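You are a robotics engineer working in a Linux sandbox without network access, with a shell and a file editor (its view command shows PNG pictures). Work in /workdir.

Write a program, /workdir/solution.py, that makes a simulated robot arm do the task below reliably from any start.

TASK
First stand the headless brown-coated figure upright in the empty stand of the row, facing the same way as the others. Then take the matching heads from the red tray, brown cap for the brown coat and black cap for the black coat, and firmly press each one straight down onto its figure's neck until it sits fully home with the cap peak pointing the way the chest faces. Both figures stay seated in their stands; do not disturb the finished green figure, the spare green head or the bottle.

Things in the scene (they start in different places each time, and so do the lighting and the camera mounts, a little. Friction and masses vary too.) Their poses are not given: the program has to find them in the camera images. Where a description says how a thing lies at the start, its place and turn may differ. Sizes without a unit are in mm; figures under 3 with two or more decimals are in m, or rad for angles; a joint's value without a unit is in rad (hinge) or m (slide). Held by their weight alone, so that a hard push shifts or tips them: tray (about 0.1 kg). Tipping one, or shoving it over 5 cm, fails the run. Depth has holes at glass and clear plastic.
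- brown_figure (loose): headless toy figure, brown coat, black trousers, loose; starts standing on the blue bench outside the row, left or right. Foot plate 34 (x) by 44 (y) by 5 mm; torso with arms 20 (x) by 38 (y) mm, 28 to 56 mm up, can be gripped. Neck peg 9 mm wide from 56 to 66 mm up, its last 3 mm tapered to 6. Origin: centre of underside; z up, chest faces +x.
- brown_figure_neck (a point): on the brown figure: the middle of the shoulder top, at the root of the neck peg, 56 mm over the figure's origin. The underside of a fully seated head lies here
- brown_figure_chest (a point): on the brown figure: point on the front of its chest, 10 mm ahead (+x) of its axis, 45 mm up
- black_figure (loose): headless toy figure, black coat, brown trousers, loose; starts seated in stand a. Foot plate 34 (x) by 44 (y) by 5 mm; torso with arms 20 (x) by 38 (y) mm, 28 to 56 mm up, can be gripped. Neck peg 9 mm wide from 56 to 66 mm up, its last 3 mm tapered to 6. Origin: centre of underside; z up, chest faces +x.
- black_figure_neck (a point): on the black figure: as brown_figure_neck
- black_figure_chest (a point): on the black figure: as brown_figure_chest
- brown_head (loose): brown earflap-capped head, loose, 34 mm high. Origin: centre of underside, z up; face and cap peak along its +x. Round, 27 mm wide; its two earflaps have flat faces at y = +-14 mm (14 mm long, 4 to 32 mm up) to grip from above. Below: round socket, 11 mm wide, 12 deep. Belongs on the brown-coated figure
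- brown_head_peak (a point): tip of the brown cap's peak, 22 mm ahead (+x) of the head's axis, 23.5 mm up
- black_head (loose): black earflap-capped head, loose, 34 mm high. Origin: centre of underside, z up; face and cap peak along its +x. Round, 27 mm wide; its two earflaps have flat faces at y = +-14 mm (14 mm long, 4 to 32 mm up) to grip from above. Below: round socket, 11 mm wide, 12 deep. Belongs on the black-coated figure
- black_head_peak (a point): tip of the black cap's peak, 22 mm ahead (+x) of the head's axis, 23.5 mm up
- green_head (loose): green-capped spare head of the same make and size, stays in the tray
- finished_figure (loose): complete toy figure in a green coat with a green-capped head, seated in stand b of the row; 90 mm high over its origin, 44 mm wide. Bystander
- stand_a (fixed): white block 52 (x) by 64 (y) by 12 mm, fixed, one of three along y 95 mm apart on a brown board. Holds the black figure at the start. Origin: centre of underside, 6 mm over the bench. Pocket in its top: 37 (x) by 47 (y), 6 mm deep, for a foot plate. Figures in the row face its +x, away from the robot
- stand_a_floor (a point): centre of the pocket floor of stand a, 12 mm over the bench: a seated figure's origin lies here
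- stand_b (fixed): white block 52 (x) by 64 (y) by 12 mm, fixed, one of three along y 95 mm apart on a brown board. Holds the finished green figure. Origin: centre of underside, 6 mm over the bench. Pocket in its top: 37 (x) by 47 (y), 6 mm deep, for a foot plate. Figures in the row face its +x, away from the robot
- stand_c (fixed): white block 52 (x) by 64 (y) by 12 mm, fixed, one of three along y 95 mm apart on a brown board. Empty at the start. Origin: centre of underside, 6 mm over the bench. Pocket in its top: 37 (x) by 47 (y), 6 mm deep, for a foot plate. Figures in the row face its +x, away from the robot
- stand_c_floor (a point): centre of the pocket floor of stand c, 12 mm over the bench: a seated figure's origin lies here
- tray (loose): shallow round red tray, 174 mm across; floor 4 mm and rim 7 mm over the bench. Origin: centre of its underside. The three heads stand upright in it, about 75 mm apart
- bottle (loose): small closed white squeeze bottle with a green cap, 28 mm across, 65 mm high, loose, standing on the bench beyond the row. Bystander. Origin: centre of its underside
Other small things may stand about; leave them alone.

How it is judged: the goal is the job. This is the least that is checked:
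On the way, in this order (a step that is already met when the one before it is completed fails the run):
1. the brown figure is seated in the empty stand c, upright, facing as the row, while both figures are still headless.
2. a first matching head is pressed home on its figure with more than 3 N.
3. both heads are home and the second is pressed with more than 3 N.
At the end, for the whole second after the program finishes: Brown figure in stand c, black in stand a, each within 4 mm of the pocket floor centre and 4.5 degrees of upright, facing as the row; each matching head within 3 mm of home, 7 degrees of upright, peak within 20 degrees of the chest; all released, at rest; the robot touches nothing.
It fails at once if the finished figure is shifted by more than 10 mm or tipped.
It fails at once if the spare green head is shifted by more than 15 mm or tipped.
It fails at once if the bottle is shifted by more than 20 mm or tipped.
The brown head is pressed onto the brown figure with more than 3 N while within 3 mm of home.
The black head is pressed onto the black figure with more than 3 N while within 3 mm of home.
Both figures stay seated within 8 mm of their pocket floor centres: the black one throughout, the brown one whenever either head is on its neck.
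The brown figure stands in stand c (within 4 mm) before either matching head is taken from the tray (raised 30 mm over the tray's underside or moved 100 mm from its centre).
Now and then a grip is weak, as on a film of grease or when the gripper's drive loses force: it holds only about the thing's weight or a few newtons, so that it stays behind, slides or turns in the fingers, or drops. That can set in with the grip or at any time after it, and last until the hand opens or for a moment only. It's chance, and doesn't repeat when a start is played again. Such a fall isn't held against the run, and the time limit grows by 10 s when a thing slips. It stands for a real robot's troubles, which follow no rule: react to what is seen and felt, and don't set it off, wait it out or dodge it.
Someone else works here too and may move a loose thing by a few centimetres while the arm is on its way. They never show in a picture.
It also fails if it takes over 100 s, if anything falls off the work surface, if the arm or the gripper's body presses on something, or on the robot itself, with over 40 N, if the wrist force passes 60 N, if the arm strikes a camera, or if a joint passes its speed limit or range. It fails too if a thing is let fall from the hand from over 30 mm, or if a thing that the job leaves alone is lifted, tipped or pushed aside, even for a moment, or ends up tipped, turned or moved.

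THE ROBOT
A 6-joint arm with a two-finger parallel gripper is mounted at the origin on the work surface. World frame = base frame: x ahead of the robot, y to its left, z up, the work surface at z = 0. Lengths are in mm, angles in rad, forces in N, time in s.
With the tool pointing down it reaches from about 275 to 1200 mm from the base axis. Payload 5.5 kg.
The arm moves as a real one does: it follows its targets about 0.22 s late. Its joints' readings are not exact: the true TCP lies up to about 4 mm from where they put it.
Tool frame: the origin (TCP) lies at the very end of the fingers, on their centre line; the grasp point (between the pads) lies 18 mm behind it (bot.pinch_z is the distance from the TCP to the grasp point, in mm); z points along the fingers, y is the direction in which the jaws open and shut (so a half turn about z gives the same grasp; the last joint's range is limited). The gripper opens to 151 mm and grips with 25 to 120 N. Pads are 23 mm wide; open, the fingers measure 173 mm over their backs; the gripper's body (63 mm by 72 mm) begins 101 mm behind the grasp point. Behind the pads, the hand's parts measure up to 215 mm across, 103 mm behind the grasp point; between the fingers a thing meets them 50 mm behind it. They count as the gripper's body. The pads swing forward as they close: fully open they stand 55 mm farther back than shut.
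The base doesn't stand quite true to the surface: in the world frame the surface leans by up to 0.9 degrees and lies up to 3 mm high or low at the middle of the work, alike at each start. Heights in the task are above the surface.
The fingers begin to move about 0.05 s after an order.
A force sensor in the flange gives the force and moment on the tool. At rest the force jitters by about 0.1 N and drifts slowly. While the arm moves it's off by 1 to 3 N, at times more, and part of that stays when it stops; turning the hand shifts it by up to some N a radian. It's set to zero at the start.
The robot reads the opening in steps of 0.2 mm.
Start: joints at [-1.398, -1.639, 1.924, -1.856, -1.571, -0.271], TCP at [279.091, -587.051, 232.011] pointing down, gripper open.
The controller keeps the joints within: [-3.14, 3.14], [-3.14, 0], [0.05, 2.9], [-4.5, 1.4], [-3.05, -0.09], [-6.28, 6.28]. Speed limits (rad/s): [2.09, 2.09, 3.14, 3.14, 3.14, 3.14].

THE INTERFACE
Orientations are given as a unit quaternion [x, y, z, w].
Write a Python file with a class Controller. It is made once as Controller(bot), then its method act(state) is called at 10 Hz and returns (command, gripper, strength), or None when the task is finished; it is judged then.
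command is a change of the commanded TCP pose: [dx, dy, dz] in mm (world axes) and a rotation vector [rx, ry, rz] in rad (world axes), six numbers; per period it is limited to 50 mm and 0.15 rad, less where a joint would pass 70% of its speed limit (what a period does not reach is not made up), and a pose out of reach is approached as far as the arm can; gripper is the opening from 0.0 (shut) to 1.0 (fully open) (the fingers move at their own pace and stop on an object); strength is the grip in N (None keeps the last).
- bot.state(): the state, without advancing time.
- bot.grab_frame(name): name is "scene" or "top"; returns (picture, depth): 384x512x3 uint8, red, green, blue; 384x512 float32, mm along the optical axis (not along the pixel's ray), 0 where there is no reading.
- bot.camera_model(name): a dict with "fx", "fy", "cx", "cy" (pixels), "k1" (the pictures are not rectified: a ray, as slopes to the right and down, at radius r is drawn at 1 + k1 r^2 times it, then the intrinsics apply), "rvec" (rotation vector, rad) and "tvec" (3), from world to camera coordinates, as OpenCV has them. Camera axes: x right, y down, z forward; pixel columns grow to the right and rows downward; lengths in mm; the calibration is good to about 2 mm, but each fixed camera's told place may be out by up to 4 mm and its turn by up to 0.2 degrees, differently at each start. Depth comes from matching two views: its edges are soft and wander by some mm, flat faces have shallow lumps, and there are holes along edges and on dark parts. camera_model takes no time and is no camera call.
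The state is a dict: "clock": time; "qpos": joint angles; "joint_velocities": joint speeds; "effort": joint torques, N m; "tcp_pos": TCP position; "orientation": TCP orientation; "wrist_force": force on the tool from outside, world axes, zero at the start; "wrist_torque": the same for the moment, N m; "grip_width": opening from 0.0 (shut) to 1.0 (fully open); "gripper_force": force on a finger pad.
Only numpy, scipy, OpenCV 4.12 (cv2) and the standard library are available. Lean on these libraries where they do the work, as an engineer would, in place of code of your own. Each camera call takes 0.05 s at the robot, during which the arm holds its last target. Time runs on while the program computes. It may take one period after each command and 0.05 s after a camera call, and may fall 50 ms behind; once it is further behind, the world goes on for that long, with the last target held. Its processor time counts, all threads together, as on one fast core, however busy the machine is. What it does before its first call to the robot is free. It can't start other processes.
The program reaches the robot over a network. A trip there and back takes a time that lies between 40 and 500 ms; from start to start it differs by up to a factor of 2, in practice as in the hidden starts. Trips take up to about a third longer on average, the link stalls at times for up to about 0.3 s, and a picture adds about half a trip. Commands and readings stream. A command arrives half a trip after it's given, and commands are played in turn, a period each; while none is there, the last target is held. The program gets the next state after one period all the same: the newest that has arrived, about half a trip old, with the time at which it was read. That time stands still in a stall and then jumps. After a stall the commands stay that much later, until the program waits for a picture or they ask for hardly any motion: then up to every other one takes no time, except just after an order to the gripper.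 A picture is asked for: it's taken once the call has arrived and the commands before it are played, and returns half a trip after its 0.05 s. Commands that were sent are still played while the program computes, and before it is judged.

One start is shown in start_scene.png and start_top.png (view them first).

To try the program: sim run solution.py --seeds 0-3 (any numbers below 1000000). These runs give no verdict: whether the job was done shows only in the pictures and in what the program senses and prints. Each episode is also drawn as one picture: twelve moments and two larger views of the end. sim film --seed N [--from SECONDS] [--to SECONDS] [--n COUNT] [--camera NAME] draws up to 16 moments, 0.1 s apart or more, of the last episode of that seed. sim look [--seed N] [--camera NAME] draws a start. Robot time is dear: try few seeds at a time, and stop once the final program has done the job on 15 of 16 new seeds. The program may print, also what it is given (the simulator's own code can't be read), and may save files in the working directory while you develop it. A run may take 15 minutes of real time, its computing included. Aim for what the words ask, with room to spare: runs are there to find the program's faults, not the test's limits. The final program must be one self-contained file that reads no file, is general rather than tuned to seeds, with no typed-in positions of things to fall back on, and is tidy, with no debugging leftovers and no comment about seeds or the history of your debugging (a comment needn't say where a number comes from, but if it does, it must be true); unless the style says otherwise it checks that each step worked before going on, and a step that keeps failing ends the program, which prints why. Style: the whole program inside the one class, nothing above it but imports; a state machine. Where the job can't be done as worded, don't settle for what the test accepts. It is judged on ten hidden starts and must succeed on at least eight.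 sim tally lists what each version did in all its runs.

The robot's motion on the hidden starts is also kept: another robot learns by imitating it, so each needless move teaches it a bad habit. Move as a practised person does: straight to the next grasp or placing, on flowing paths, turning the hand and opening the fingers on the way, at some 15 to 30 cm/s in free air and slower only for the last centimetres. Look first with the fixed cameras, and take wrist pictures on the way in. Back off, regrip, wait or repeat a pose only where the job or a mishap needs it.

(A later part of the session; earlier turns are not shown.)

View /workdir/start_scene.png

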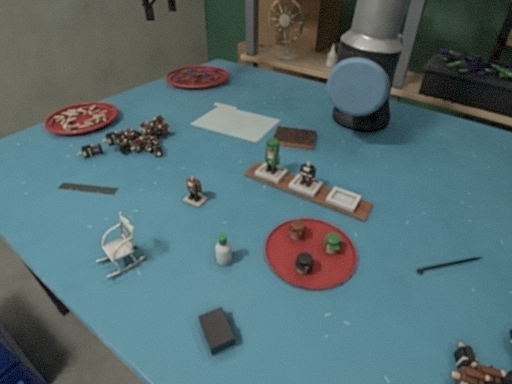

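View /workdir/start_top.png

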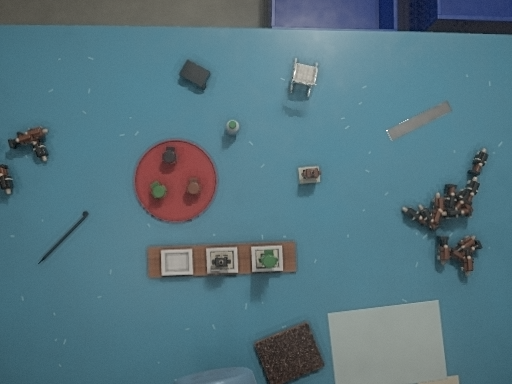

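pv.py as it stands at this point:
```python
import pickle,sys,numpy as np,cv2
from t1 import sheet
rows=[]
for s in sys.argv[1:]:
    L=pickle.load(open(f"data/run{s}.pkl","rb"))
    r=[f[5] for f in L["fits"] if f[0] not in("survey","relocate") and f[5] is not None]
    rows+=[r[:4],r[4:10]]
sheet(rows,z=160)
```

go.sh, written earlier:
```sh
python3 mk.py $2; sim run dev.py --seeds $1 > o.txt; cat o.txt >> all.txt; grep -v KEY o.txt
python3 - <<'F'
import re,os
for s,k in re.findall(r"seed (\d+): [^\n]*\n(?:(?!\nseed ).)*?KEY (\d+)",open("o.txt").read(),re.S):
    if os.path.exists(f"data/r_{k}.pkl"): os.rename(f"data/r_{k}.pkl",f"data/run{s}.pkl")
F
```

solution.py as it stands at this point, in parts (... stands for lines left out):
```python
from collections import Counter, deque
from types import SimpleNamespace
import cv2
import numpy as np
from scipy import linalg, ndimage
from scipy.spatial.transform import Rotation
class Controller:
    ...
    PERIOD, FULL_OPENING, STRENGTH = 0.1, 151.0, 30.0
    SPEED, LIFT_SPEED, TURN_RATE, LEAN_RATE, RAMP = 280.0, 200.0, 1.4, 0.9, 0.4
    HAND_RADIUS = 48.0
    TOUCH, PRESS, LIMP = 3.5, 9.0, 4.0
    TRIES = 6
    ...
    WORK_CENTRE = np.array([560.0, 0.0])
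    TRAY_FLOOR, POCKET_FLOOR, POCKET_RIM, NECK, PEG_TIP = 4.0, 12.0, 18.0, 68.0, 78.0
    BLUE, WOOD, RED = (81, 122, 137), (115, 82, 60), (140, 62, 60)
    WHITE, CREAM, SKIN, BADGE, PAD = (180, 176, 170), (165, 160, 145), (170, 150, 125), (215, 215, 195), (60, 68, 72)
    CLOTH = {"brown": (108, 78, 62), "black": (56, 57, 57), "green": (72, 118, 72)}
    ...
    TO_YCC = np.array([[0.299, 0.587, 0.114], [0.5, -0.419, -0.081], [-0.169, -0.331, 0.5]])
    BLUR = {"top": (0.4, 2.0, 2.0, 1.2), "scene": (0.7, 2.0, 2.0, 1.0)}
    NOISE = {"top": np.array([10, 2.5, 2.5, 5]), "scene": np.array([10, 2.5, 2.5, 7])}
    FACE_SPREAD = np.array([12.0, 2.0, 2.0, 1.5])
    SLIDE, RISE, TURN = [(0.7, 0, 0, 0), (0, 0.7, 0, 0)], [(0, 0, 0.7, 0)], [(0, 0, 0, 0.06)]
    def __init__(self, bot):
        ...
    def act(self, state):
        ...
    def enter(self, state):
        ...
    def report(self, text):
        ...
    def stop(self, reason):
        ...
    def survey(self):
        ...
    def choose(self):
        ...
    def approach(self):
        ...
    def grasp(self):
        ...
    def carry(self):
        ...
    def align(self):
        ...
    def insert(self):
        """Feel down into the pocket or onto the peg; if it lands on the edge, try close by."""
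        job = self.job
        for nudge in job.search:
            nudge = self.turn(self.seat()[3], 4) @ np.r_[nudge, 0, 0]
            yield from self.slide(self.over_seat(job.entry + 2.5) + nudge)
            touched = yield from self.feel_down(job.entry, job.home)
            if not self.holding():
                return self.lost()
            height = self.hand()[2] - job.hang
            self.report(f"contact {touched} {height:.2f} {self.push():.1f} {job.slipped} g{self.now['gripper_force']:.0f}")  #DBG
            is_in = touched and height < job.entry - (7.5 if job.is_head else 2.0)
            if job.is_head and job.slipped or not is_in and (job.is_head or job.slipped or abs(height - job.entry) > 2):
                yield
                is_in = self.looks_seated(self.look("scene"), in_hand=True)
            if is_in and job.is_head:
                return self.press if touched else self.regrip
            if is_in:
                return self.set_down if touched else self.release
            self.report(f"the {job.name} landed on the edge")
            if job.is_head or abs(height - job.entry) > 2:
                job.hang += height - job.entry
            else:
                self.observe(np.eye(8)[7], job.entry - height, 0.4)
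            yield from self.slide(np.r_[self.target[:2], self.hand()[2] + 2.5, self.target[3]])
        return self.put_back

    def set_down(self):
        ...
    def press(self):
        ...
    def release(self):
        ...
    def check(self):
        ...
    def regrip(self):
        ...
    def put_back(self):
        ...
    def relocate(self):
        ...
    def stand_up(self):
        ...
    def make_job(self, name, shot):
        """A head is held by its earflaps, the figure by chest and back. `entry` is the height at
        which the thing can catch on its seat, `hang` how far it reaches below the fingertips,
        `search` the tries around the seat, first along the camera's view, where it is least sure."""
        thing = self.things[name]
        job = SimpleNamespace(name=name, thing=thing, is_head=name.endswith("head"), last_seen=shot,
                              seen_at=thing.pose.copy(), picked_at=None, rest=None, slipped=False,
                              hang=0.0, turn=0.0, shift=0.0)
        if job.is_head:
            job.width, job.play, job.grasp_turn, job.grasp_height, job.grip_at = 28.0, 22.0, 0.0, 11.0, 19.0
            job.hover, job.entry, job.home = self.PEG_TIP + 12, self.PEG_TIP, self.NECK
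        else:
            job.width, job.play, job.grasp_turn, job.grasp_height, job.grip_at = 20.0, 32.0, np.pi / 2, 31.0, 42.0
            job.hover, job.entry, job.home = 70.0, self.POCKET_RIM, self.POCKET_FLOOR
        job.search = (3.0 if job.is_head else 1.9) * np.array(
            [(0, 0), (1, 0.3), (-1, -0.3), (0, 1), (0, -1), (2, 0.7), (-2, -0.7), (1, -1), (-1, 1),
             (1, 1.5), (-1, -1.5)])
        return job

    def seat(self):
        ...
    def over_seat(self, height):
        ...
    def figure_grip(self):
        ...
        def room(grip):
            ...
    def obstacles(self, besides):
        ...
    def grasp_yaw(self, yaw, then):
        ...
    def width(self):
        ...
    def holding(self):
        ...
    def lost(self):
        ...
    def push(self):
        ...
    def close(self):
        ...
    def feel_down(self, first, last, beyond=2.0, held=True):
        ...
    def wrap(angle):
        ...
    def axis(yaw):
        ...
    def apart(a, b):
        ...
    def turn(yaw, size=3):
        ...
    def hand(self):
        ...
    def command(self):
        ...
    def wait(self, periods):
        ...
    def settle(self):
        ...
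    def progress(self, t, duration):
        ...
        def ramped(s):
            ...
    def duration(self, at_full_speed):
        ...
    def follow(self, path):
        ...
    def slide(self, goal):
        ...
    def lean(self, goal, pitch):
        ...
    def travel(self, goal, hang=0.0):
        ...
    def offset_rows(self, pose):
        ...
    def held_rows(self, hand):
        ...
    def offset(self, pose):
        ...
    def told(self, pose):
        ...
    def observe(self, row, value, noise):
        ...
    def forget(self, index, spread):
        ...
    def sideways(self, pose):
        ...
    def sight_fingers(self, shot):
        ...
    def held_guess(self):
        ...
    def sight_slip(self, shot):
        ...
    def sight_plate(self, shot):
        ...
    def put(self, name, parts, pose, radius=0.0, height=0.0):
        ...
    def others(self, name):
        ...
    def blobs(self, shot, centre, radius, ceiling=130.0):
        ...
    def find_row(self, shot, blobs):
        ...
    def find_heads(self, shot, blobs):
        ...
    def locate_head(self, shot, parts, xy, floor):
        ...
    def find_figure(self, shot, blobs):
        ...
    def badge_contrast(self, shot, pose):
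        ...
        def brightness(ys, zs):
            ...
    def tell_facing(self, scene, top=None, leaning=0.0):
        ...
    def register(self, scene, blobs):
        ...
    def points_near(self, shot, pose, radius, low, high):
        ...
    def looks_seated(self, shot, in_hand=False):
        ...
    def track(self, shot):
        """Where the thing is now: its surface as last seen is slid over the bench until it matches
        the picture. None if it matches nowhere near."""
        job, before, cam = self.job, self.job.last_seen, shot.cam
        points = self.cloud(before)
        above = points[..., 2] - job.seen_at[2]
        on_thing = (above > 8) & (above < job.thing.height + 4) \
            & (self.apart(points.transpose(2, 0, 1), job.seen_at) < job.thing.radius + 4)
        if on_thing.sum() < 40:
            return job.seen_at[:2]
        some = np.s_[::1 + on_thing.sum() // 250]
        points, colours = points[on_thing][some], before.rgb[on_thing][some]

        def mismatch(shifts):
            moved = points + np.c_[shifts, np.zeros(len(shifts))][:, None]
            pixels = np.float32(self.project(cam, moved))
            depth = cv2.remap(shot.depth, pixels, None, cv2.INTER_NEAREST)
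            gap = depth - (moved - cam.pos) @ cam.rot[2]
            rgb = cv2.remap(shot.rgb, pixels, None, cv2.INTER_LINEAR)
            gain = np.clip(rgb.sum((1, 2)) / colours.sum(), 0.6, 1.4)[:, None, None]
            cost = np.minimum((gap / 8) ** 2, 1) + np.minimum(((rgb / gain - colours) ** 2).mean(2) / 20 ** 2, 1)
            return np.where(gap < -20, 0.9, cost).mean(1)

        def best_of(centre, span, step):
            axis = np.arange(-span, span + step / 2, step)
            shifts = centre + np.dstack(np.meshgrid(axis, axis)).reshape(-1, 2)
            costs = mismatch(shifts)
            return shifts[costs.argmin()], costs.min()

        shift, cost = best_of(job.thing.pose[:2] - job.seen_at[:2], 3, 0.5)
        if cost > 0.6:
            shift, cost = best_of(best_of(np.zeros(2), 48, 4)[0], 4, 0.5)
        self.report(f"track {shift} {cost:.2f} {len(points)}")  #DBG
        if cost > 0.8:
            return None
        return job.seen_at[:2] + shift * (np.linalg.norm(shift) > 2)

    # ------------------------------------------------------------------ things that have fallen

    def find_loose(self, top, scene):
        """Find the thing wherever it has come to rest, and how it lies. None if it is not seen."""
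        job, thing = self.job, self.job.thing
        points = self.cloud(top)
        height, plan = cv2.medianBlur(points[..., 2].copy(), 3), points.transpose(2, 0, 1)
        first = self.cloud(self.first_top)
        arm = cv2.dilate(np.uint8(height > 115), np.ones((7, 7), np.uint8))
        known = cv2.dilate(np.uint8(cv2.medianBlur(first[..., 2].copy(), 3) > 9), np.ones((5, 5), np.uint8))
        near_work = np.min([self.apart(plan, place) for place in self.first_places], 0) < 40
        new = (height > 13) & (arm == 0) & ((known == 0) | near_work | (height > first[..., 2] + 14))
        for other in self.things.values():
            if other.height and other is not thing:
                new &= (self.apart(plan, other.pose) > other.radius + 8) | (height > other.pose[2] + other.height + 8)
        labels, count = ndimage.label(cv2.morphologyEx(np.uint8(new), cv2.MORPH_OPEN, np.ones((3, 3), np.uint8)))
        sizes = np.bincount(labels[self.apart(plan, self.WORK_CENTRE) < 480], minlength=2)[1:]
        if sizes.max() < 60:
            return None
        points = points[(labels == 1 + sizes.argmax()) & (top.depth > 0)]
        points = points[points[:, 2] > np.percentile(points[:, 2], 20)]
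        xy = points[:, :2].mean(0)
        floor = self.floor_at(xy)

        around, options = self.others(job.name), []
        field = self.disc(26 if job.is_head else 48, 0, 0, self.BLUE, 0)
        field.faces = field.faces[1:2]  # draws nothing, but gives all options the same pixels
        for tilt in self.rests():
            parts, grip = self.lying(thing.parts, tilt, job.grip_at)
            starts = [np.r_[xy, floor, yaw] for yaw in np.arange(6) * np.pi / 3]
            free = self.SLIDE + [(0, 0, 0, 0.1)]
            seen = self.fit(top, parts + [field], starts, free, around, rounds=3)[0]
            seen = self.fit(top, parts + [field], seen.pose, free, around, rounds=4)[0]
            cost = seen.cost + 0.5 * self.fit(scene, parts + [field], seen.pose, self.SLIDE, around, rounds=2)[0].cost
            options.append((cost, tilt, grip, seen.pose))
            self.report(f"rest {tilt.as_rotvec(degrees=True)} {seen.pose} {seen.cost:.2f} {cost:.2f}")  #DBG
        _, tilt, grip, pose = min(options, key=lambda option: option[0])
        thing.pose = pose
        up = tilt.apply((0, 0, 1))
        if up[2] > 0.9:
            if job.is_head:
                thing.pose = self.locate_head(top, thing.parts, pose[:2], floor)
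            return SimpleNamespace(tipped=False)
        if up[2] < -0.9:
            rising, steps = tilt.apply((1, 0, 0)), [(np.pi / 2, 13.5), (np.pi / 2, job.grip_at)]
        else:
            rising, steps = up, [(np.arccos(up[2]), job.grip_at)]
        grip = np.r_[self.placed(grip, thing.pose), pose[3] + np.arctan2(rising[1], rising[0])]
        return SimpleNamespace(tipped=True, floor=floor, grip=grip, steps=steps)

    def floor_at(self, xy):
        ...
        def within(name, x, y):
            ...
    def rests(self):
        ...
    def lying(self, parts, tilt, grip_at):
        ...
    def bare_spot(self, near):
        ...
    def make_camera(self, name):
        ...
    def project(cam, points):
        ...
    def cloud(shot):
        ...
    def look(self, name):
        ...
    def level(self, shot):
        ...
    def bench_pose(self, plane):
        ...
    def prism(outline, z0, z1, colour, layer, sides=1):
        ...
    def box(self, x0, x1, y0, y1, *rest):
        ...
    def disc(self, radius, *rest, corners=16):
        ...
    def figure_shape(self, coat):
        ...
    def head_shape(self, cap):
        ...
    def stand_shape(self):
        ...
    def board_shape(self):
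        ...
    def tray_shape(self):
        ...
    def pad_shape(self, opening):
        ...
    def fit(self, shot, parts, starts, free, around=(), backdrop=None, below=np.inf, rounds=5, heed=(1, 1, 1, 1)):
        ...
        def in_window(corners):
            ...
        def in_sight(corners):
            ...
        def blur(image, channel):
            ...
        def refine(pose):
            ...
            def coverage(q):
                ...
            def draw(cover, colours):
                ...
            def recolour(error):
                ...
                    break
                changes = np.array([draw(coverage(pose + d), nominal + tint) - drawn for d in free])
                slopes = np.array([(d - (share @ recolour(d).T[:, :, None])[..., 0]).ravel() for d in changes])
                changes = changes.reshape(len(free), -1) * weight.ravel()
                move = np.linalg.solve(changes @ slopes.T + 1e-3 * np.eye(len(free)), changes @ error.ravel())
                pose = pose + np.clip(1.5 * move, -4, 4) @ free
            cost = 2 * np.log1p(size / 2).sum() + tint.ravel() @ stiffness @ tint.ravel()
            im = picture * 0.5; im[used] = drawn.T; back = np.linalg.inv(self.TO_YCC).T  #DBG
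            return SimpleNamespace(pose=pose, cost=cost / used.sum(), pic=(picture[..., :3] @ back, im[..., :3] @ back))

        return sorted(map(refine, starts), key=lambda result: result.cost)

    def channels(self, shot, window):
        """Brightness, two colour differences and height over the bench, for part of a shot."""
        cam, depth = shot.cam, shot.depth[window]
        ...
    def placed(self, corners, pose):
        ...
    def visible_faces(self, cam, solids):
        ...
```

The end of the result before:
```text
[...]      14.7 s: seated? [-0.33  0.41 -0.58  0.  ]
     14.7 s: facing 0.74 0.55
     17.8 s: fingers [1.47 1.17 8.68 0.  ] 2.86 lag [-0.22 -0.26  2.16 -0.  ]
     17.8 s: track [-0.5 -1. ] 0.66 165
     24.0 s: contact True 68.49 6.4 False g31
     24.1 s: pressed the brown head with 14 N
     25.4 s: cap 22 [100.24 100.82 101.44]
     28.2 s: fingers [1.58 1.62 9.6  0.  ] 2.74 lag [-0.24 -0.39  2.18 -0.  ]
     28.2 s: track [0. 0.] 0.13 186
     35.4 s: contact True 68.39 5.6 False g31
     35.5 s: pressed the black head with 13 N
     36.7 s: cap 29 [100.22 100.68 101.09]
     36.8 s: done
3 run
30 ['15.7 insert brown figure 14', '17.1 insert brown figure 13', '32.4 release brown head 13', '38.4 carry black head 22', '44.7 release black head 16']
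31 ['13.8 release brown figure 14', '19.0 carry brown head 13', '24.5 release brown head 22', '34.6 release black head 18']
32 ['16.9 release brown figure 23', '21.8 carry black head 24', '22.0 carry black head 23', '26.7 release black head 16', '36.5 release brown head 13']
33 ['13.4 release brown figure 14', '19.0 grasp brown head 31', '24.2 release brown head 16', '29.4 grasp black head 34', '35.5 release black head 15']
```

```bash
cd /workdir && grep -A42 "^seed 32" o.txt | head -40; python3 pv.py 32 30
```

View /workdir/a.png

```text
seed 32: ran (39.13 s, 0.8 s of it while the program computed)
  peaks (forces smoothed over 0.04 s; joint_speed as a share of its limit): {'wrist_N': 25.28, 'joint_speed': 0.42}
  printed:
    KEY 581148
      0.4 s: register [ 0.04 -0.59 -0.  ] [ 0.18 -0.22  0.25  0.06 -0.24  0.09  0.25 -0.19 -0.55  0.26]
      0.4 s: facing -0.62 0.40
      5.0 s: fingers [-1.97  5.25 10.54  0.  ] 1.90 lag [-0.21 -0.14  2.04  0.  ]
      5.0 s:    obs 5.61 surprise 5.61 sd 5.04
      5.0 s: track [ 0.  -0.5] 0.27 189
      6.5 s:    obs -3.26 surprise 0.19 sd 10.78
      9.1 s: plate [ 0.49 -3.52  0.    0.  ] 1.82
      9.1 s:    obs 2.02 surprise -3.23 sd 4.09
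      9.1 s:    obs 0.25 surprise -2.62 sd 1.53
     11.2 s: contact True 17.58 5.3 False g32
     11.2 s: the brown figure landed on the edge
     11.2 s:    obs 0.42 surprise -0.08 sd 0.57
     12.5 s: contact True 17.76 4.0 False g33
     12.5 s: the brown figure landed on the edge
     12.5 s:    obs 0.24 surprise -0.22 sd 0.49
     13.9 s: contact True 17.61 5.9 False g32
     13.9 s: the brown figure landed on the edge
     13.9 s:    obs 0.39 surprise 0.00 sd 0.46
     16.7 s: contact True 11.86 8.5 False g33
     16.7 s:    obs 0.14 surprise -0.25 sd 0.36
     16.7 s:    obs -0.22 surprise -0.10 sd 1.15
     16.7 s:    obs 0.91 surprise -1.64 sd 1.10
     16.8 s: placed [0.06 1.31] est [0.02 5.57 0.   0.   0.   0.   3.01 0.29]
     18.3 s: seated? [ 0.03 -0.05 -1.18  0.  ]
     18.3 s: facing 0.82 0.55
     20.3 s: fingers [ 0.64  4.69 11.05  0.  ] 1.95 lag [-0.37  0.23  1.89 -0.  ]
     20.3 s:    obs 2.60 surprise -0.95 sd 1.12
     20.3 s: track [0.5 0. ] 0.28 171
     26.5 s: contact True 68.14 9.6 False g31
     26.5 s: pressed the black head with 10 N
     27.9 s: cap 18 [100.46 100.94 101.45]
     30.1 s: fingers [ 0.32  4.99 11.22  0.  ] 4.35 lag [-0.45  0.29  1.9   0.  ]
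     30.1 s:    obs 2.72 surprise -0.25 sd 1.17
     30.1 s: track [ 0. -1.] 0.37 197
     36.1 s: contact True 67.70 6.6 False g31
     36.2 s: pressed the brown head with 9 N
```

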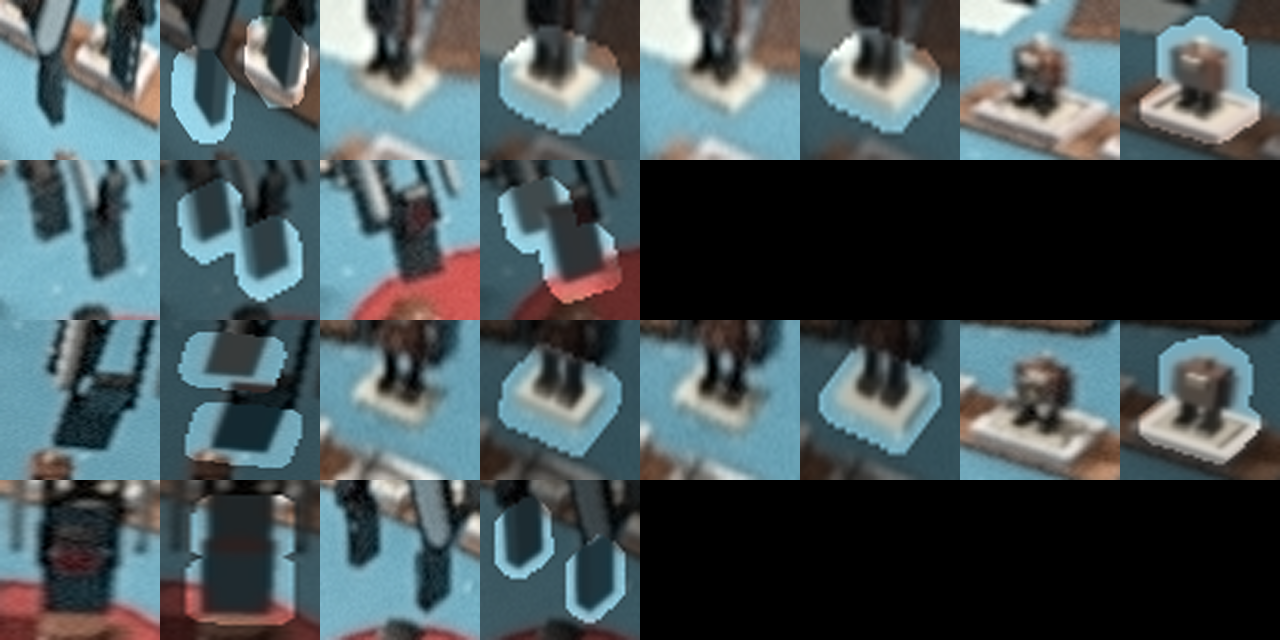

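```bash
cd /workdir && cat > tq.py <<'E'
import pickle,sys,numpy as np
np.set_printoptions(precision=2,suppress=True,linewidth=200)
for sd in sys.argv[1:]:
    L=pickle.load(open(f"data/run{sd}.pkl","rb"))["log"]
    print("seed",sd)
    for n,j,st,tg,op,h in L:
        if n in("insert","set_down") and j=="brown figure":
            print(f"{st['clock']:.2f}",tg,f"{h[2]:.2f}",np.array(st["wrist_force"]),np.array(st["wrist_torque"])*1000)
E
python3 tq.py 32
```

```text
seed 32
8.83 [447.77 -85.53 100.46  -1.61] 101.14 [-0.97 -0.44  0.13] [ 20.3   14.09 -24.06]
9.18 [447.18 -84.88  96.58  -1.61] 101.07 [-1.39  0.35  0.1 ] [ 21.52  -0.6  -28.47]
9.28 [446.35 -83.97  88.09  -1.61] 101.04 [-1.19  0.25  0.03] [ 24.22   1.23 -30.54]
9.38 [445.86 -83.43  76.33  -1.61] 100.68 [-1.67  0.11  0.36] [ 14.29   4.29 -36.3 ]
9.48 [445.8  -83.36  64.57  -1.61] 98.81 [-1.03 -0.09  0.35] [ 25.13  -5.19 -35.23]
9.58 [445.8  -83.36  56.08  -1.61] 93.88 [-1.72 -0.7  -0.29] [ 32.61   9.15 -32.22]
9.68 [445.8  -83.36  52.2   -1.61] 86.43 [-2.85 -0.71  0.56] [ 36.43  19.27 -33.77]
9.78 [445.8  -83.36  51.58  -1.61] 75.36 [-0.82  0.38 -0.37] [ 36.07  13.12 -10.1 ]
9.88 [445.8  -83.36  51.58  -1.61] 65.64 [-2.31  1.43 -0.31] [ 18.55  16.23 -43.18]
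9.98 [445.8  -83.36  51.58  -1.61] 58.38 [-0.58  0.29 -1.38] [ 37.07  12.53 -31.11]
10.08 [445.8  -83.36  51.58  -1.61] 54.37 [-1.51  0.7   0.07] [ 31.55   3.28 -40.85]
10.18 [445.8  -83.36  51.14  -1.61] 52.74 [-0.98  0.63 -0.58] [ 35.1    5.26 -25.24]
10.28 [445.8  -83.36  50.35  -1.61] 51.95 [-1.12  0.63 -0.17] [ 27.89  -0.21 -18.65]
10.38 [445.8  -83.36  50.08  -1.61] 51.68 [-1.15  0.66 -0.05] [ 28.81   5.96 -30.12]
10.47 [445.8  -83.36  49.83  -1.61] 51.43 [-0.73  0.24 -0.03] [ 22.93   2.45 -21.97]
10.58 [445.8  -83.36  49.32  -1.61] 50.92 [-0.88  0.12 -0.75] [ 34.    -2.65 -31.94]
10.68 [445.8  -83.36  48.85  -1.61] 50.45 [-0.85  0.11 -0.81] [ 47.42  -7.41 -27.52]
10.78 [445.8  -83.36  48.49  -1.61] 50.09 [-0.75 -0.11 -0.18] [ 34.29   9.17 -30.18]
10.88 [445.8  -83.36  48.18  -1.61] 49.71 [-0.77 -0.18 -0.09] [ 30.7    3.94 -23.97]
10.97 [445.8  -83.36  48.18  -1.61] 49.30 [-1.05  0.12 -0.52] [ 36.77   0.1  -22.14]
11.08 [445.8  -83.36  47.96  -1.61] 48.86 [-0.87  0.68  0.81] [138.32  48.63 -28.2 ]
11.18 [445.8  -83.36  49.81  -1.61] 48.66 [-2.07  0.9   4.98] [412.62 413.41 -41.58]
11.28 [445.8  -83.36  51.16  -1.61] 48.59 [-3.32  2.34  8.58] [714.09 903.99 -45.76]
11.38 [447.71 -82.85  51.37  -1.61] 48.54 [-3.97  2.49  9.54] [ 869.76 1156.85  -53.72]
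11.48 [447.77 -82.84  51.58  -1.61] 48.96 [-1.49 -0.1   0.12] [ 27.12  26.35 -27.77]
11.58 [447.77 -82.84  50.38  -1.61] 49.87 [-0.95  0.12 -0.73] [ 32.62  44.18 -17.01]
11.68 [447.77 -82.84  49.18  -1.61] 50.70 [-0.85  0.08 -0.45] [ 38.34  -9.   -32.91]
11.78 [447.77 -82.84  49.18  -1.61] 51.12 [-1.23 -0.14 -0.43] [ 40.78  -9.08 -21.59]
11.88 [447.77 -82.84  49.18  -1.61] 50.94 [-1.21 -0.1  -0.51] [ 49.35  -5.14 -19.97]
11.98 [447.77 -82.84  48.52  -1.61] 50.12 [-1.45 -0.11 -1.01] [ 38.87  -4.32 -29.34]
12.08 [447.77 -82.84  48.18  -1.61] 49.54 [-1.55  0.23 -0.49] [ 36.17  11.27 -36.22]
12.18 [447.77 -82.84  48.18  -1.61] 49.29 [-1.28 -0.   -0.03] [ 30.95   2.96 -28.55]
12.28 [447.77 -82.84  48.09  -1.61] 48.99 [-2.38 -0.23  2.97] [ 67.04 228.03 -28.89]
12.38 [447.77 -82.84  47.98  -1.61] 48.88 [-2.86  0.68  7.54] [248.95 418.01 -41.35]
12.48 [447.77 -82.84  49.99  -1.61] 48.84 [-3.3   1.11  8.97] [339.41 496.65 -52.67]
12.58 [447.77 -82.84  51.34  -1.61] 48.81 [-3.21  1.5  10.25] [384.1  580.49 -39.87]
12.68 [445.48 -83.42  51.39  -1.61] 48.82 [-2.71  1.38  9.68] [355.23 435.14 -36.42]
12.78 [444.02 -83.79  51.53  -1.61] 49.12 [-0.82  0.73 -0.55] [ 33.87  26.17 -28.88]
12.88 [444.02 -83.79  51.58  -1.61] 49.95 [-0.67  0.92 -0.81] [ 43.   -35.54 -29.91]
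12.97 [444.02 -83.79  50.38  -1.61] 50.71 [-0.79  0.06 -0.21] [ 51.09 -13.98 -20.55]
13.08 [444.02 -83.79  49.56  -1.61] 51.16 [-1.08  0.51 -0.31] [ 32.76  28.92 -15.93]
13.18 [444.02 -83.79  49.56  -1.61] 51.37 [-0.55  0.27 -0.  ] [34.19 23.13 -9.42]
13.28 [444.02 -83.79  49.48  -1.61] 51.08 [-0.66  0.39 -0.91] [ 42.23   5.64 -23.99]
13.38 [444.02 -83.79  48.82  -1.61] 50.42 [-0.59  0.21 -0.34] [ 39.94   4.06 -34.57]
13.47 [444.02 -83.79  48.3   -1.61] 49.90 [-0.8   0.47 -0.82] [ 35.63   6.66 -24.61]
13.58 [444.02 -83.79  48.18  -1.61] 49.62 [-1.29  0.42 -0.92] [ 36.43   2.38 -34.32]
13.68 [444.02 -83.79  48.18  -1.61] 49.27 [-1.21  0.65 -0.31] [ 43.44  -0.6  -44.48]
13.77 [444.02 -83.79  47.99  -1.61] 48.89 [-1.55  0.68 -0.4 ] [ 74.09  15.77 -37.84]
13.88 [444.02 -83.79  49.84  -1.61] 48.69 [-2.19  1.83  5.7 ] [437.41 386.52 -64.28]
13.98 [444.02 -83.79  51.19  -1.61] 48.63 [-2.57  2.18  7.26] [505.04 482.8  -53.46]
14.08 [445.95 -81.46  51.38  -1.61] 48.62 [-2.31  1.89  7.44] [473.42 501.03 -52.47]
14.18 [446.01 -81.39  51.58  -1.61] 48.94 [-1.33  0.62 -0.5 ] [ 44.24  20.53 -28.53]
14.28 [446.01 -81.39  50.38  -1.61] 49.81 [-1.48 -0.02 -0.24] [  3.12  41.59 -25.21]
14.38 [446.01 -81.39  49.18  -1.61] 50.67 [-0.95 -0.33 -0.55] [ 44.04  -7.76 -17.13]
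14.48 [446.01 -81.39  49.18  -1.61] 51.13 [-1.46  0.23 -0.32] [ 52.86  -0.25 -26.59]
14.58 [446.01 -81.39  49.18  -1.61] 50.94 [-1.08 -0.02 -0.43] [ 54.1  -8.  -39.3]
14.68 [446.01 -81.39  48.66  -1.61] 50.26 [-1.18  0.06 -0.72] [ 45.19  -7.57 -28.54]
14.78 [446.01 -81.39  48.18  -1.61] 49.58 [-0.92  0.02 -0.47] [ 48.04   4.1  -20.73]
14.88 [446.01 -81.39  48.18  -1.61] 49.30 [-1.21  0.08 -0.63] [ 37.93   5.9  -17.12]
14.98 [446.01 -81.39  48.12  -1.61] 49.02 [-0.95  0.04 -0.49] [ 35.73   6.32 -26.39]
15.08 [446.01 -81.39  47.72  -1.61] 48.62 [-0.93  0.12 -0.36] [ 37.31  12.51 -21.23]
15.18 [446.01 -81.39  46.76  -1.61] 48.36 [-0.93  0.32 -0.05] [ 31.81  15.36 -20.09]
15.28 [446.01 -81.39  46.59  -1.61] 48.19 [-1.06  0.61 -0.33] [ 30.44  16.77 -30.68]
15.38 [446.01 -81.39  46.39  -1.61] 47.99 [-1.09  0.2  -0.47] [ 45.45  28.82 -32.49]
15.47 [446.01 -81.39  45.91  -1.61] 47.51 [-1.43  0.04 -0.12] [ 31.09  33.96 -36.69]
15.58 [446.01 -81.39  45.37  -1.61] 46.97 [-1.43  0.55 -0.88] [ 47.9    6.46 -34.37]
15.68 [446.01 -81.39  45.03  -1.61] 46.63 [-1.39  0.68 -1.  ] [ 43.39  17.25 -37.26]
15.78 [446.01 -81.39  44.69  -1.61] 46.29 [-0.94  0.6  -0.43] [ 43.4   39.53 -33.26]
15.88 [446.01 -81.39  44.26  -1.61] 45.86 [-1.38  0.57 -0.17] [ 35.48  26.2  -19.37]
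15.98 [446.01 -81.39  43.82  -1.61] 45.42 [-0.83  0.56  0.24] [ 18.04  27.95 -16.42]
16.08 [446.01 -81.39  43.44  -1.61] 45.04 [-0.89  0.09 -0.24] [ 31.4   34.62 -25.96]
16.18 [446.01 -81.39  43.05  -1.61] 44.65 [-1.35  0.05 -0.25] [ 35.76  39.21 -27.95]
16.28 [446.01 -81.39  42.63  -1.61] 44.23 [-0.77  0.41  0.18] [ 17.32  41.53 -16.71]
16.38 [446.01 -81.39  42.23  -1.61] 43.83 [-1.03  0.34 -0.32] [ 30.54  36.99 -29.82]
16.48 [446.01 -81.39  42.18  -1.61] 43.46 [-0.83  0.36  0.32] [ 26.63  45.16 -22.62]
16.57 [446.01 -81.39  42.17  -1.61] 43.07 [-1.43 -0.39  3.15] [-199.07  302.47  -18.07]
16.68 [446.01 -81.39  42.74  -1.61] 42.94 [-6.38  2.15 14.23] [ 800.32 2423.14    3.87]
```

```bash
cd /workdir && cat > tq.py <<'E'
import pickle,sys,glob,numpy as np
np.set_printoptions(precision=1,suppress=True,linewidth=200)
A=[];B=[]
for f in sorted(glob.glob("data/run*.pkl"),key=lambda f:int(f[8:-4])):
    L=pickle.load(open(f,"rb"))["log"]
    W=np.array([np.r_[st["wrist_force"],np.array(st["wrist_torque"])*1000] for n,j,st,*_ in L])
    i=0
    while i<len(L):
        n,j,st,tg,op,h=L[i][:6]
        if n=="insert" and i>8 and W[i,2]-np.median(W[i-7:i-2,2])>3.5 and abs(h[2]-tg[2])<3 and (h[2]<55 or j!="brown figure"):
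            base=np.median(W[i-7:i-2],0); d=W[i:i+3]-base
            d=d[d[:,2]>3.4]
            if j=="brown figure":
                if h[2]>46:
                    m=d.mean(0); out=[]
                    for Lv in (330,345,360): out.append(np.array([-(m[4]+Lv*m[0])/m[2],(m[3]-Lv*m[1])/m[2]]))
                    print(f[5:-4],f"{st['clock']:.1f}",tg[:2],f"{h[2]:.1f}",m[:3],*out)
                else: print(f[5:-4],f"{st['clock']:.1f}",tg[:2],"in")
            else:
                for x in d: A+= [[x[1],x[2],0],[-x[0],0,x[2]]];B+=[x[3],x[4]]
            i+=8
        i+=1
A=np.array(A);B=np.array(B);s=np.linalg.lstsq(A,B,rcond=None)[0];print(s,len(B),np.std(B-A@s))
E
python3 tq.py
```

```text
run0 10.9 [452.4  39. ] 49.1 [-1.7  0.7  9.8] [10.3 -8.6] [12.9 -9.7] [ 15.4 -10.9]
run0 11.9 [454.1  38.9] 49.2 [-0.6  0.4  8.2] [-20.8   4.2] [-19.7   3.5] [-18.6   2.8]
run1 11.7 [455.1 128. ] 48.9 [-3.  -0.1 10.5] [-3.4  7.1] [0.9 7.2] [5.1 7.4]
run1 12.8 [456.9 128.2] 48.9 [-3.2  0.4 11.1] [ 0.9 -8.1] [ 5.2 -8.7] [ 9.4 -9.3]
run1 14.1 [453.3 127.9] 48.6 [-2.  -0.2  3.9] [33.8 -3.2] [41.3 -2.3] [48.8 -1.5]
run1 15.2 [455.8 129.7] 49.1 [-2.2 -0.8  8.5] [-15.1  32.6] [-11.2  34. ] [-7.3 35.3]
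run1 16.4 [454.3 126.4] 48.9 [-1.5  0.1  7.1] [-17.6   0.4] [-14.6   0.1] [-11.5  -0.1]
run1 17.6 [454.  129.5] 49.0 [-1.9  0.3  9.4] [-29.8  -9.2] [-26.7  -9.7] [-23.6 -10.2]
run1 18.8 [456.1 126.6] 48.9 [-1.9  0.   7.7] [-8.3  5.9] [-4.6  5.9] [-0.8  5.8]
run1 19.9 [458.3 128.3] 49.0 [-2.8  0.6  9. ] [  4.3 -17.6] [  9.  -18.7] [ 13.6 -19.7]
run5 10.2 [470.2 122.9] 49.0 [-1.6 -0.1  6.7] [-27.8  11.7] [-24.  12.] [-20.3  12.3]
run5 11.2 [471.8 123.3] 49.1 [-1.7  0.3  7.3] [-26.4  -7. ] [-22.9  -7.5] [-19.3  -8.1]
run8 17.8 [446.9 -20. ] 49.0 [-1.6 -0.1  8. ] [26.2 21.4] [29.2 21.5] [32.2 21.7]
run8 18.8 [448.7 -19.9] 49.1 [-1.7  0.4  7.9] [30.5  0.8] [33.8  0. ] [37.1 -0.7]
run9 16.6 [419.  135.8] 49.1 [-1.7 -0.2  8.4] [-9.5  9.9] [-6.5 10.3] [-3.4 10.7]
run9 17.6 [420.8 135.9] 49.1 [-1.6  1.1  8.5] [ -2.8 -33. ] [  0.1 -35. ] [  2.9 -37. ]
run9 18.9 [417.2 135.7] 49.0 [-2.6  0.1 10. ] [ 8.  -0.2] [11.9 -0.3] [15.8 -0.5]
run9 19.9 [419.8 137.4] 49.1 [-2.7  0.6  8.8] [  2.1 -16.3] [  6.7 -17.3] [ 11.3 -18.4]
run9 21.1 [418.2 134.2] 49.0 [-2.3  0.2  9. ] [-1.9 -5.1] [ 1.8 -5.4] [ 5.5 -5.8]
run9 22.2 [418.  137.3] 49.0 [-3.   0.3 12.1] [-7.9 -6. ] [-4.2 -6.3] [-0.5 -6.7]
run9 23.4 [420.  134.3] 49.1 [-1.6  0.6  9.4] [-22.  -17.7] [-19.5 -18.7] [-16.9 -19.6]
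run9 24.4 [422.2 136. ] 49.1 [-1.5  0.4  8.4] [-14.7  -4.1] [-12.1  -4.8] [-9.4 -5.5]
run13 11.7 [483.6  75.2] 49.2 [-1.8 -0.1  7.4] [14.7 15.9] [18.4 16.1] [22.  16.2]
run13 12.7 [485.4  75.6] 49.3 [-1.6  0.3  8.6] [-0.4 -0.1] [ 2.4 -0.7] [ 5.2 -1.3]
run18 44.9 [503.7   7.2] 49.2 [-3.2  1.4 11.9] [ 10.6 -13.9] [ 14.6 -15.7] [ 18.6 -17.5]
run18 46.0 [505.8   7.7] 49.3 [-2.5  0.6 10.6] [-0.7  2. ] [2.8 1.1] [6.4 0.2]
run18 49.2 [502.    6.9] in
run19 11.3 [478.8 123.1] 48.9 [-1.4 -0.1  8.5] [-22.3   8.3] [-19.8   8.4] [-17.4   8.6]
run19 12.4 [480.4 123.4] 49.0 [-1.1  0.2  5.7] [-2.9 -5.9] [ 0.1 -6.4] [ 3.1 -6.9]
run21 9.5 [488.6  25.5] 48.9 [-1.2  0.1  8. ] [5.  9.8] [7.2 9.6] [9.5 9.4]
run21 10.5 [490.3  25.8] 49.0 [-0.6 -0.2  5.9] [-9.1 23.5] [-7.6 24. ] [-6.  24.6]
run22 10.7 [464.9   4.8] 48.6 [-4.7  0.5  9.8] [-20.4   1.2] [-13.2   0.4] [-6.  -0.4]
run22 12.0 [465.9   4.9] 49.0 [-3.8  0.8 14.5] [6.2 1.3] [10.   0.5] [13.9 -0.4]
run22 14.6 [462.    3.6] in
run30 11.3 [438.9   7.4] 48.9 [-1.6  0.6  8.9] [-8.3 -2. ] [-5.6 -3. ] [-2.8 -4. ]
run30 12.6 [440.7   8. ] 48.9 [-2.1  0.8 10.3] [-6.9 -3.2] [-3.9 -4.4] [-0.9 -5.5]
run30 14.1 [436.9   6.7] 48.7 [-2.6  0.8  9.8] [4.2 4.9] [8.3 3.7] [12.3  2.5]
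run30 15.2 [438.7   9.2] 48.9 [-2.3  0.2 10. ] [-10.1  32.8] [-6.6 32.5] [-3.1 32.3]
run30 16.8 [438.8   5.4] 48.9 [-1.8  1.6  9.1] [-15.4  -8.5] [-12.5 -11.2] [ -9.6 -13.9]
run30 18.4 [442.5   8.7] 48.8 [-2.3  0.5 11.1] [-11.8   5. ] [-8.7  4.4] [-5.7  3.7]
run32 11.2 [445.8 -83.4] 48.7 [-2.4  1.8  7.9] [-5.9  4.8] [-1.5  1.4] [ 3. -2.]
run32 12.4 [447.8 -82.8] 48.9 [-1.9  1.2  9.4] [ 12.7 -11.7] [ 15.8 -13.6] [ 18.8 -15.5]
run32 13.9 [444.  -83.8] 48.7 [-1.7  1.6  7.6] [ 14.3 -11.1] [ 17.6 -14.2] [ 20.9 -17.3]
Traceback (most recent call last):
  File "/workdir/tq.py", line 23, in <module>
    A=np.array(A);B=np.array(B);s=np.linalg.lstsq(A,B,rcond=None)[0];print(s,len(B),np.std(B-A@s))
                                  ~~~~~~~~~~~~~~~^^^^^^^^^^^^^^^^
numpy.linalg.LinAlgError: 1-dimensional array given. Array must be two-dimensional
```

```bash
cd /workdir && grep -h "track" all.txt | awk '{print $(NF-1)}' | sort -n | tail -30 | tr '\n' ' '; grep -c track all.txt; python3 - <<'E'
import pickle,numpy as np,cv2
L=pickle.load(open("data/run33.pkl","rb"))
for i,s in enumerate(L["shots"]): print(i,s[:3])
a=L["shots"][1][3]; b=[s for s in L["shots"] if s[0]=="approach" and s[1]=="brown head"][0][3]
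cv2.imwrite("a.png",cv2.resize(np.hstack([a,b]),None,fx=1.6,fy=1.6)[...,::-1])
E
```

View /workdir/a.png

```text
0.29 0.29 0.29 0.30 0.30 0.33 0.33 0.33 0.34 0.34 0.35 0.35 0.36 0.36 0.36 0.37 0.37 0.37 0.37 0.38 0.39 0.40 0.44 0.44 0.46 0.49 0.56 0.57 0.66 0.76 69
0 ('survey', None, 'top')
1 ('survey', None, 'scene')
2 ('approach', 'brown figure', 'scene')
3 ('approach', 'brown figure', 'scene')
4 ('align', 'brown figure', 'scene')
5 ('check', 'brown figure', 'scene')
6 ('approach', 'brown head', 'scene')
7 ('check', 'brown head', 'scene')
8 ('approach', 'black head', 'scene')
9 ('check', 'black head', 'scene')
```

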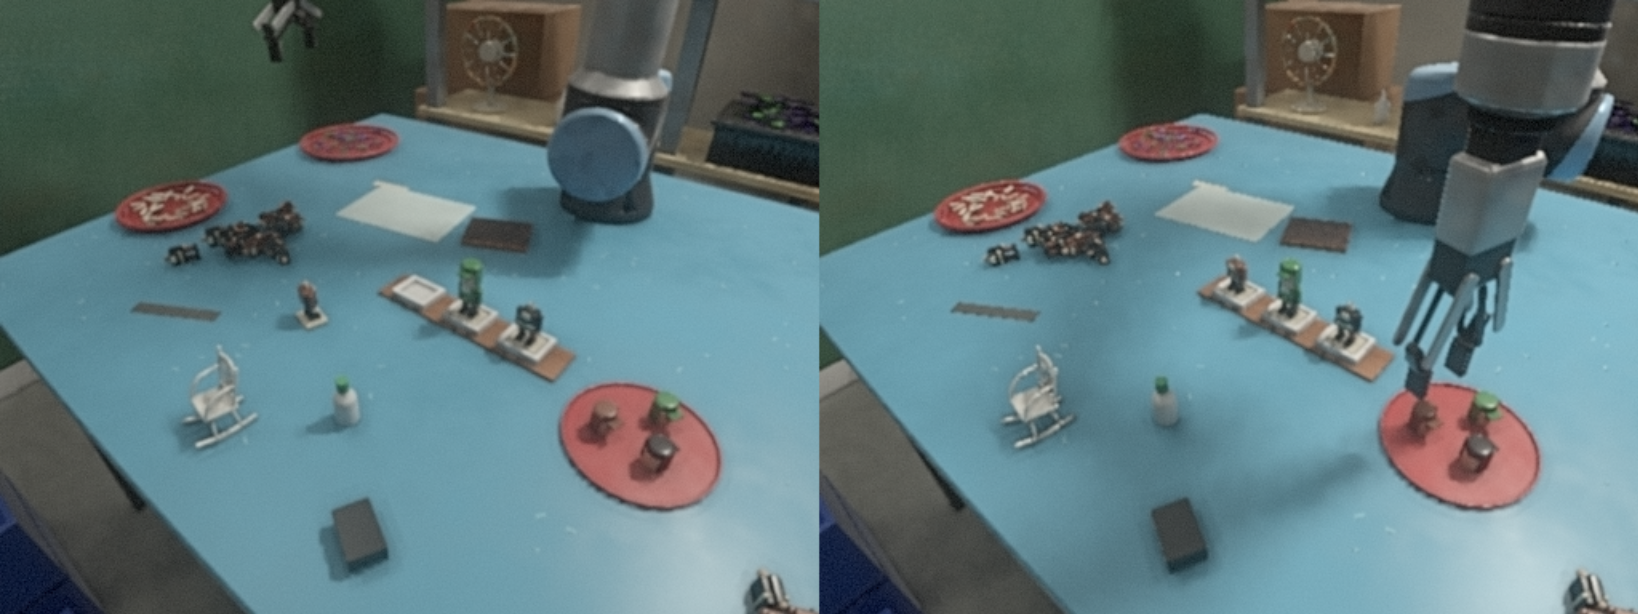

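```bash
cd /workdir && python3 - <<'E'
exec(open("ed.py").read())
between("        shift, cost = best_of(job.thing.pose[:2] - job.seen_at[:2], 3, 0.5)","        return job.seen_at[:2] + shift",
'''        shift, cost = best_of(job.thing.pose[:2] - job.seen_at[:2], 3, 0.5)
        if cost > 0.6:  # moved, or merely in the hand's shadow
            far_shift, far_cost = best_of(best_of(np.zeros(2), 48, 4)[0], 4, 0.5)
            if far_cost < min(cost - 0.1, 0.85):
                shift, cost = far_shift, far_cost
        self.report(f"track {shift} {cost:.2f} {len(points)}")  #DBG
        if cost > 1.05:
            return None
''')
rep('''            if job.is_head and job.slipped or not is_in and (job.is_head or job.slipped or abs(height - job.entry) > 2):
                yield
''','''            on_rim = not job.is_head and abs(height - job.entry) < 2
            in_doubt = (job.is_head and job.slipped) if is_in else (job.slipped or not on_rim)
            if in_doubt:
                yield
''')
rep('''            if job.is_head or abs(height - job.entry) > 2:
                job.hang += height - job.entry
            else:
                self.observe(np.eye(8)[7], job.entry - height, 0.4)
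''','''            if on_rim:
                self.observe(np.eye(8)[7], job.entry - height, 0.4)
            else:
                job.hang += height - job.entry
''')
rep('''[(0, 0), (1, 0.3), (-1, -0.3), (0, 1), (0, -1), (2, 0.7), (-2, -0.7), (1, -1), (-1, 1),
             (1, 1.5), (-1, -1.5)])''','''[(0, 0), (-1, -0.3), (1, 0.3), (0, 1), (0, -1), (-2, -0.7), (2, 0.7), (1, -1), (-1, 1),
             (1, 1.5), (-1, -1.5)])''')
rep("        labels, count = ndimage.label(cv2.morphologyEx(np.uint8(new), cv2.MORPH_OPEN, np.ones((3, 3), np.uint8)))","        labels = ndimage.label(cv2.morphologyEx(np.uint8(new), cv2.MORPH_OPEN, np.ones((3, 3), np.uint8)))[0]")
rep("return SimpleNamespace(pose=pose, cost=cost / used.sum(), pic=(picture[..., :3] @ back, im[..., :3] @ back))","return SimpleNamespace(pose=pose, cost=cost / used.sum())")
rep("            im = picture * 0.5; im[used] = drawn.T; back = np.linalg.inv(self.TO_YCC).T  #DBG\n","")
save()
E
cat > hook5.py <<'E'

Dev=Controller
class Controller(Dev):
    flipped=False
    def tell_facing(s,*a,**k):
        Base.tell_facing(s,*a,**k)
        if not s.flipped: s.flipped=True; s.things["brown figure"].pose[3]+=np.pi
E
bash go.sh 34-35 hook5.py | grep -v "obs\|register\|printed\|drawn\|fingers"
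```

```text
seed 34: ran (77.53 s, 1.66 s of it while the program computed)
  peaks (forces smoothed over 0.04 s; joint_speed as a share of its limit): {'wrist_N': 56.02, 'joint_speed': 0.48}
      0.3 s: facing -0.68 -0.40
      5.1 s: track [-0.5  0. ] 0.16 228
      8.9 s: slip [ 1.46 -1.49  0.76  0.  ]
      8.9 s: plate [ 0.42 -1.91  0.    0.  ] 1.55
     13.3 s: contact False 9.85 2.0 True g12
     13.5 s: seated? [-0.71  1.55  7.8   0.  ]
     13.5 s: the brown figure landed on the edge
     18.2 s: contact False 9.94 1.8 True g12
     18.6 s: seated? [-0.93  2.04  8.89  0.  ]
     18.6 s: the brown figure landed on the edge
     20.3 s: contact True 16.13 27.2 True g33
     20.5 s: seated? [-0.87  1.92  7.25  0.  ]
     20.5 s: the brown figure landed on the edge
     22.2 s: contact True 16.19 8.2 True g31
     22.5 s: seated? [-1.4   3.07  8.59  0.  ]
     22.5 s: the brown figure landed on the edge
     24.1 s: contact True 16.37 4.7 True g31
     24.3 s: seated? [-0.18  0.39  9.74  0.  ]
     24.3 s: the brown figure landed on the edge
     25.1 s: contact True 20.87 4.0 True g31
     25.4 s: seated? [-0.31  0.68 10.37  0.  ]
     25.4 s: the brown figure landed on the edge
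     26.4 s: contact True 19.25 5.0 True g32
     26.7 s: seated? [-0.6   1.32  7.98  0.  ]
     26.7 s: the brown figure landed on the edge
     27.6 s: contact True 19.35 4.3 True g32
     27.8 s: seated? [ 0.05 -0.1   8.97  0.  ]
     27.8 s: the brown figure landed on the edge
     28.8 s: contact True 19.36 3.8 True g32
     29.1 s: seated? [-1.11  2.43  9.05  0.  ]
     29.1 s: the brown figure landed on the edge
     30.1 s: contact True 19.38 5.2 True g32
     30.4 s: seated? [-1.21  2.66  8.07  0.  ]
     30.4 s: the brown figure landed on the edge
     31.4 s: contact True 19.48 4.7 True g32
     31.6 s: seated? [ 0.34 -0.75  9.89  0.  ]
     31.6 s: the brown figure landed on the edge
     31.9 s: the brown figure does not go in
     40.9 s: rest [0. 0. 0.] [690.41 154.77   0.     3.12] 0.95 1.43
     40.9 s: rest [  0. -98.   0.] [690.81 157.57   0.     1.21] 2.58 4.34
     40.9 s: rest [-135.85   -0.    118.09] [690.59 149.05   0.     4.44] 2.40 4.32
     40.9 s: rest [-71.49 -71.49  67.84] [686.7  158.59   0.     2.1 ] 2.73 4.98
     40.9 s: rest [ 71.49 -71.49 -67.84] [686.57 159.19   0.     2.1 ] 2.76 4.98
     40.9 s: facing -0.89 -0.40
     44.7 s: track [0. 0.] 0.17 250
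     49.5 s: plate [ 0.65 -1.69  0.    0.  ] 1.44
     54.1 s: contact False 9.91 2.4 True g19
     54.4 s: seated? [-0.01  0.02  0.41  0.  ]
     54.4 s: placed [ 0.12 -0.05] est [ 2.31 -2.4  -0.   -0.    0.    0.   -1.   -0.41]
     55.8 s: seated? [ 0.1  -0.21 -1.02  0.  ]
     55.8 s: facing 0.92 0.55
     58.3 s: track [-0.5  0. ] 0.13 193
     65.3 s: contact True 68.27 11.0 False g31
     65.3 s: pressed the black head with 11 N
     66.6 s: cap 17 [100.1  100.64 101.07]
     68.5 s: track [0.5 0. ] 0.15 226
     74.7 s: contact True 68.28 5.7 False g31
     74.8 s: pressed the brown head with 12 N
     76.1 s: cap 21 [100.01 100.63 101.01]
     76.2 s: done
seed 35: ran (51.22 s, 0.88 s of it while the program computed)
  peaks (forces smoothed over 0.04 s; joint_speed as a share of its limit): {'wrist_N': 17.26, 'joint_speed': 0.44}; upsets: ['brown_figure was moved 22 mm at 3.6 s']
      0.4 s: facing -0.84 -0.40
      4.9 s: track [  3.  -22.5] 0.40 183
      4.9 s: the brown figure has been moved by 23 mm
      5.7 s: track [  3.5 -22. ] 0.36 183
      9.5 s: plate [1.   0.66 0.   0.  ] 1.88
     11.4 s: contact True 18.22 5.4 False g31
     11.4 s: the brown figure landed on the edge
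     14.1 s: contact True 12.27 5.4 False g32
     14.2 s: placed [-0.71 -0.5 ] est [ 1.3   0.82 -0.    0.   -0.    0.    0.37 -0.15]
     15.7 s: seated? [-0.01  0.06 -2.31  0.  ]
     15.7 s: facing 1.00 -0.32
     15.7 s: the figure faces backward
     18.8 s: track [-0.5  0. ] 0.20 177
     23.4 s: plate [0.39 0.82 0.   0.  ] 2.07
     25.3 s: contact True 18.15 4.2 False g31
     25.3 s: the brown figure landed on the edge
     27.9 s: contact True 12.49 3.7 False g32
     28.0 s: placed [-1.1  -0.48] est [ 1.94  1.32  0.   -0.   -0.    0.   -0.54 -0.32]
     29.4 s: seated? [-0.    0.03 -1.56  0.  ]
     29.4 s: facing 1.00 0.55
     31.7 s: track [0. 0.] 0.15 149
     37.2 s: contact True 68.37 7.2 False g31
     37.3 s: pressed the black head with 13 N
     38.6 s: cap 17 [100.57 101.16 101.96]
     41.4 s: track [-0.5 -0.5] 0.13 156
     48.4 s: contact True 68.40 5.6 False g31
     48.4 s: pressed the brown head with 11 N
     49.7 s: cap 25 [101.01 101.72 102.3 ]
     49.8 s: done
2 run
```

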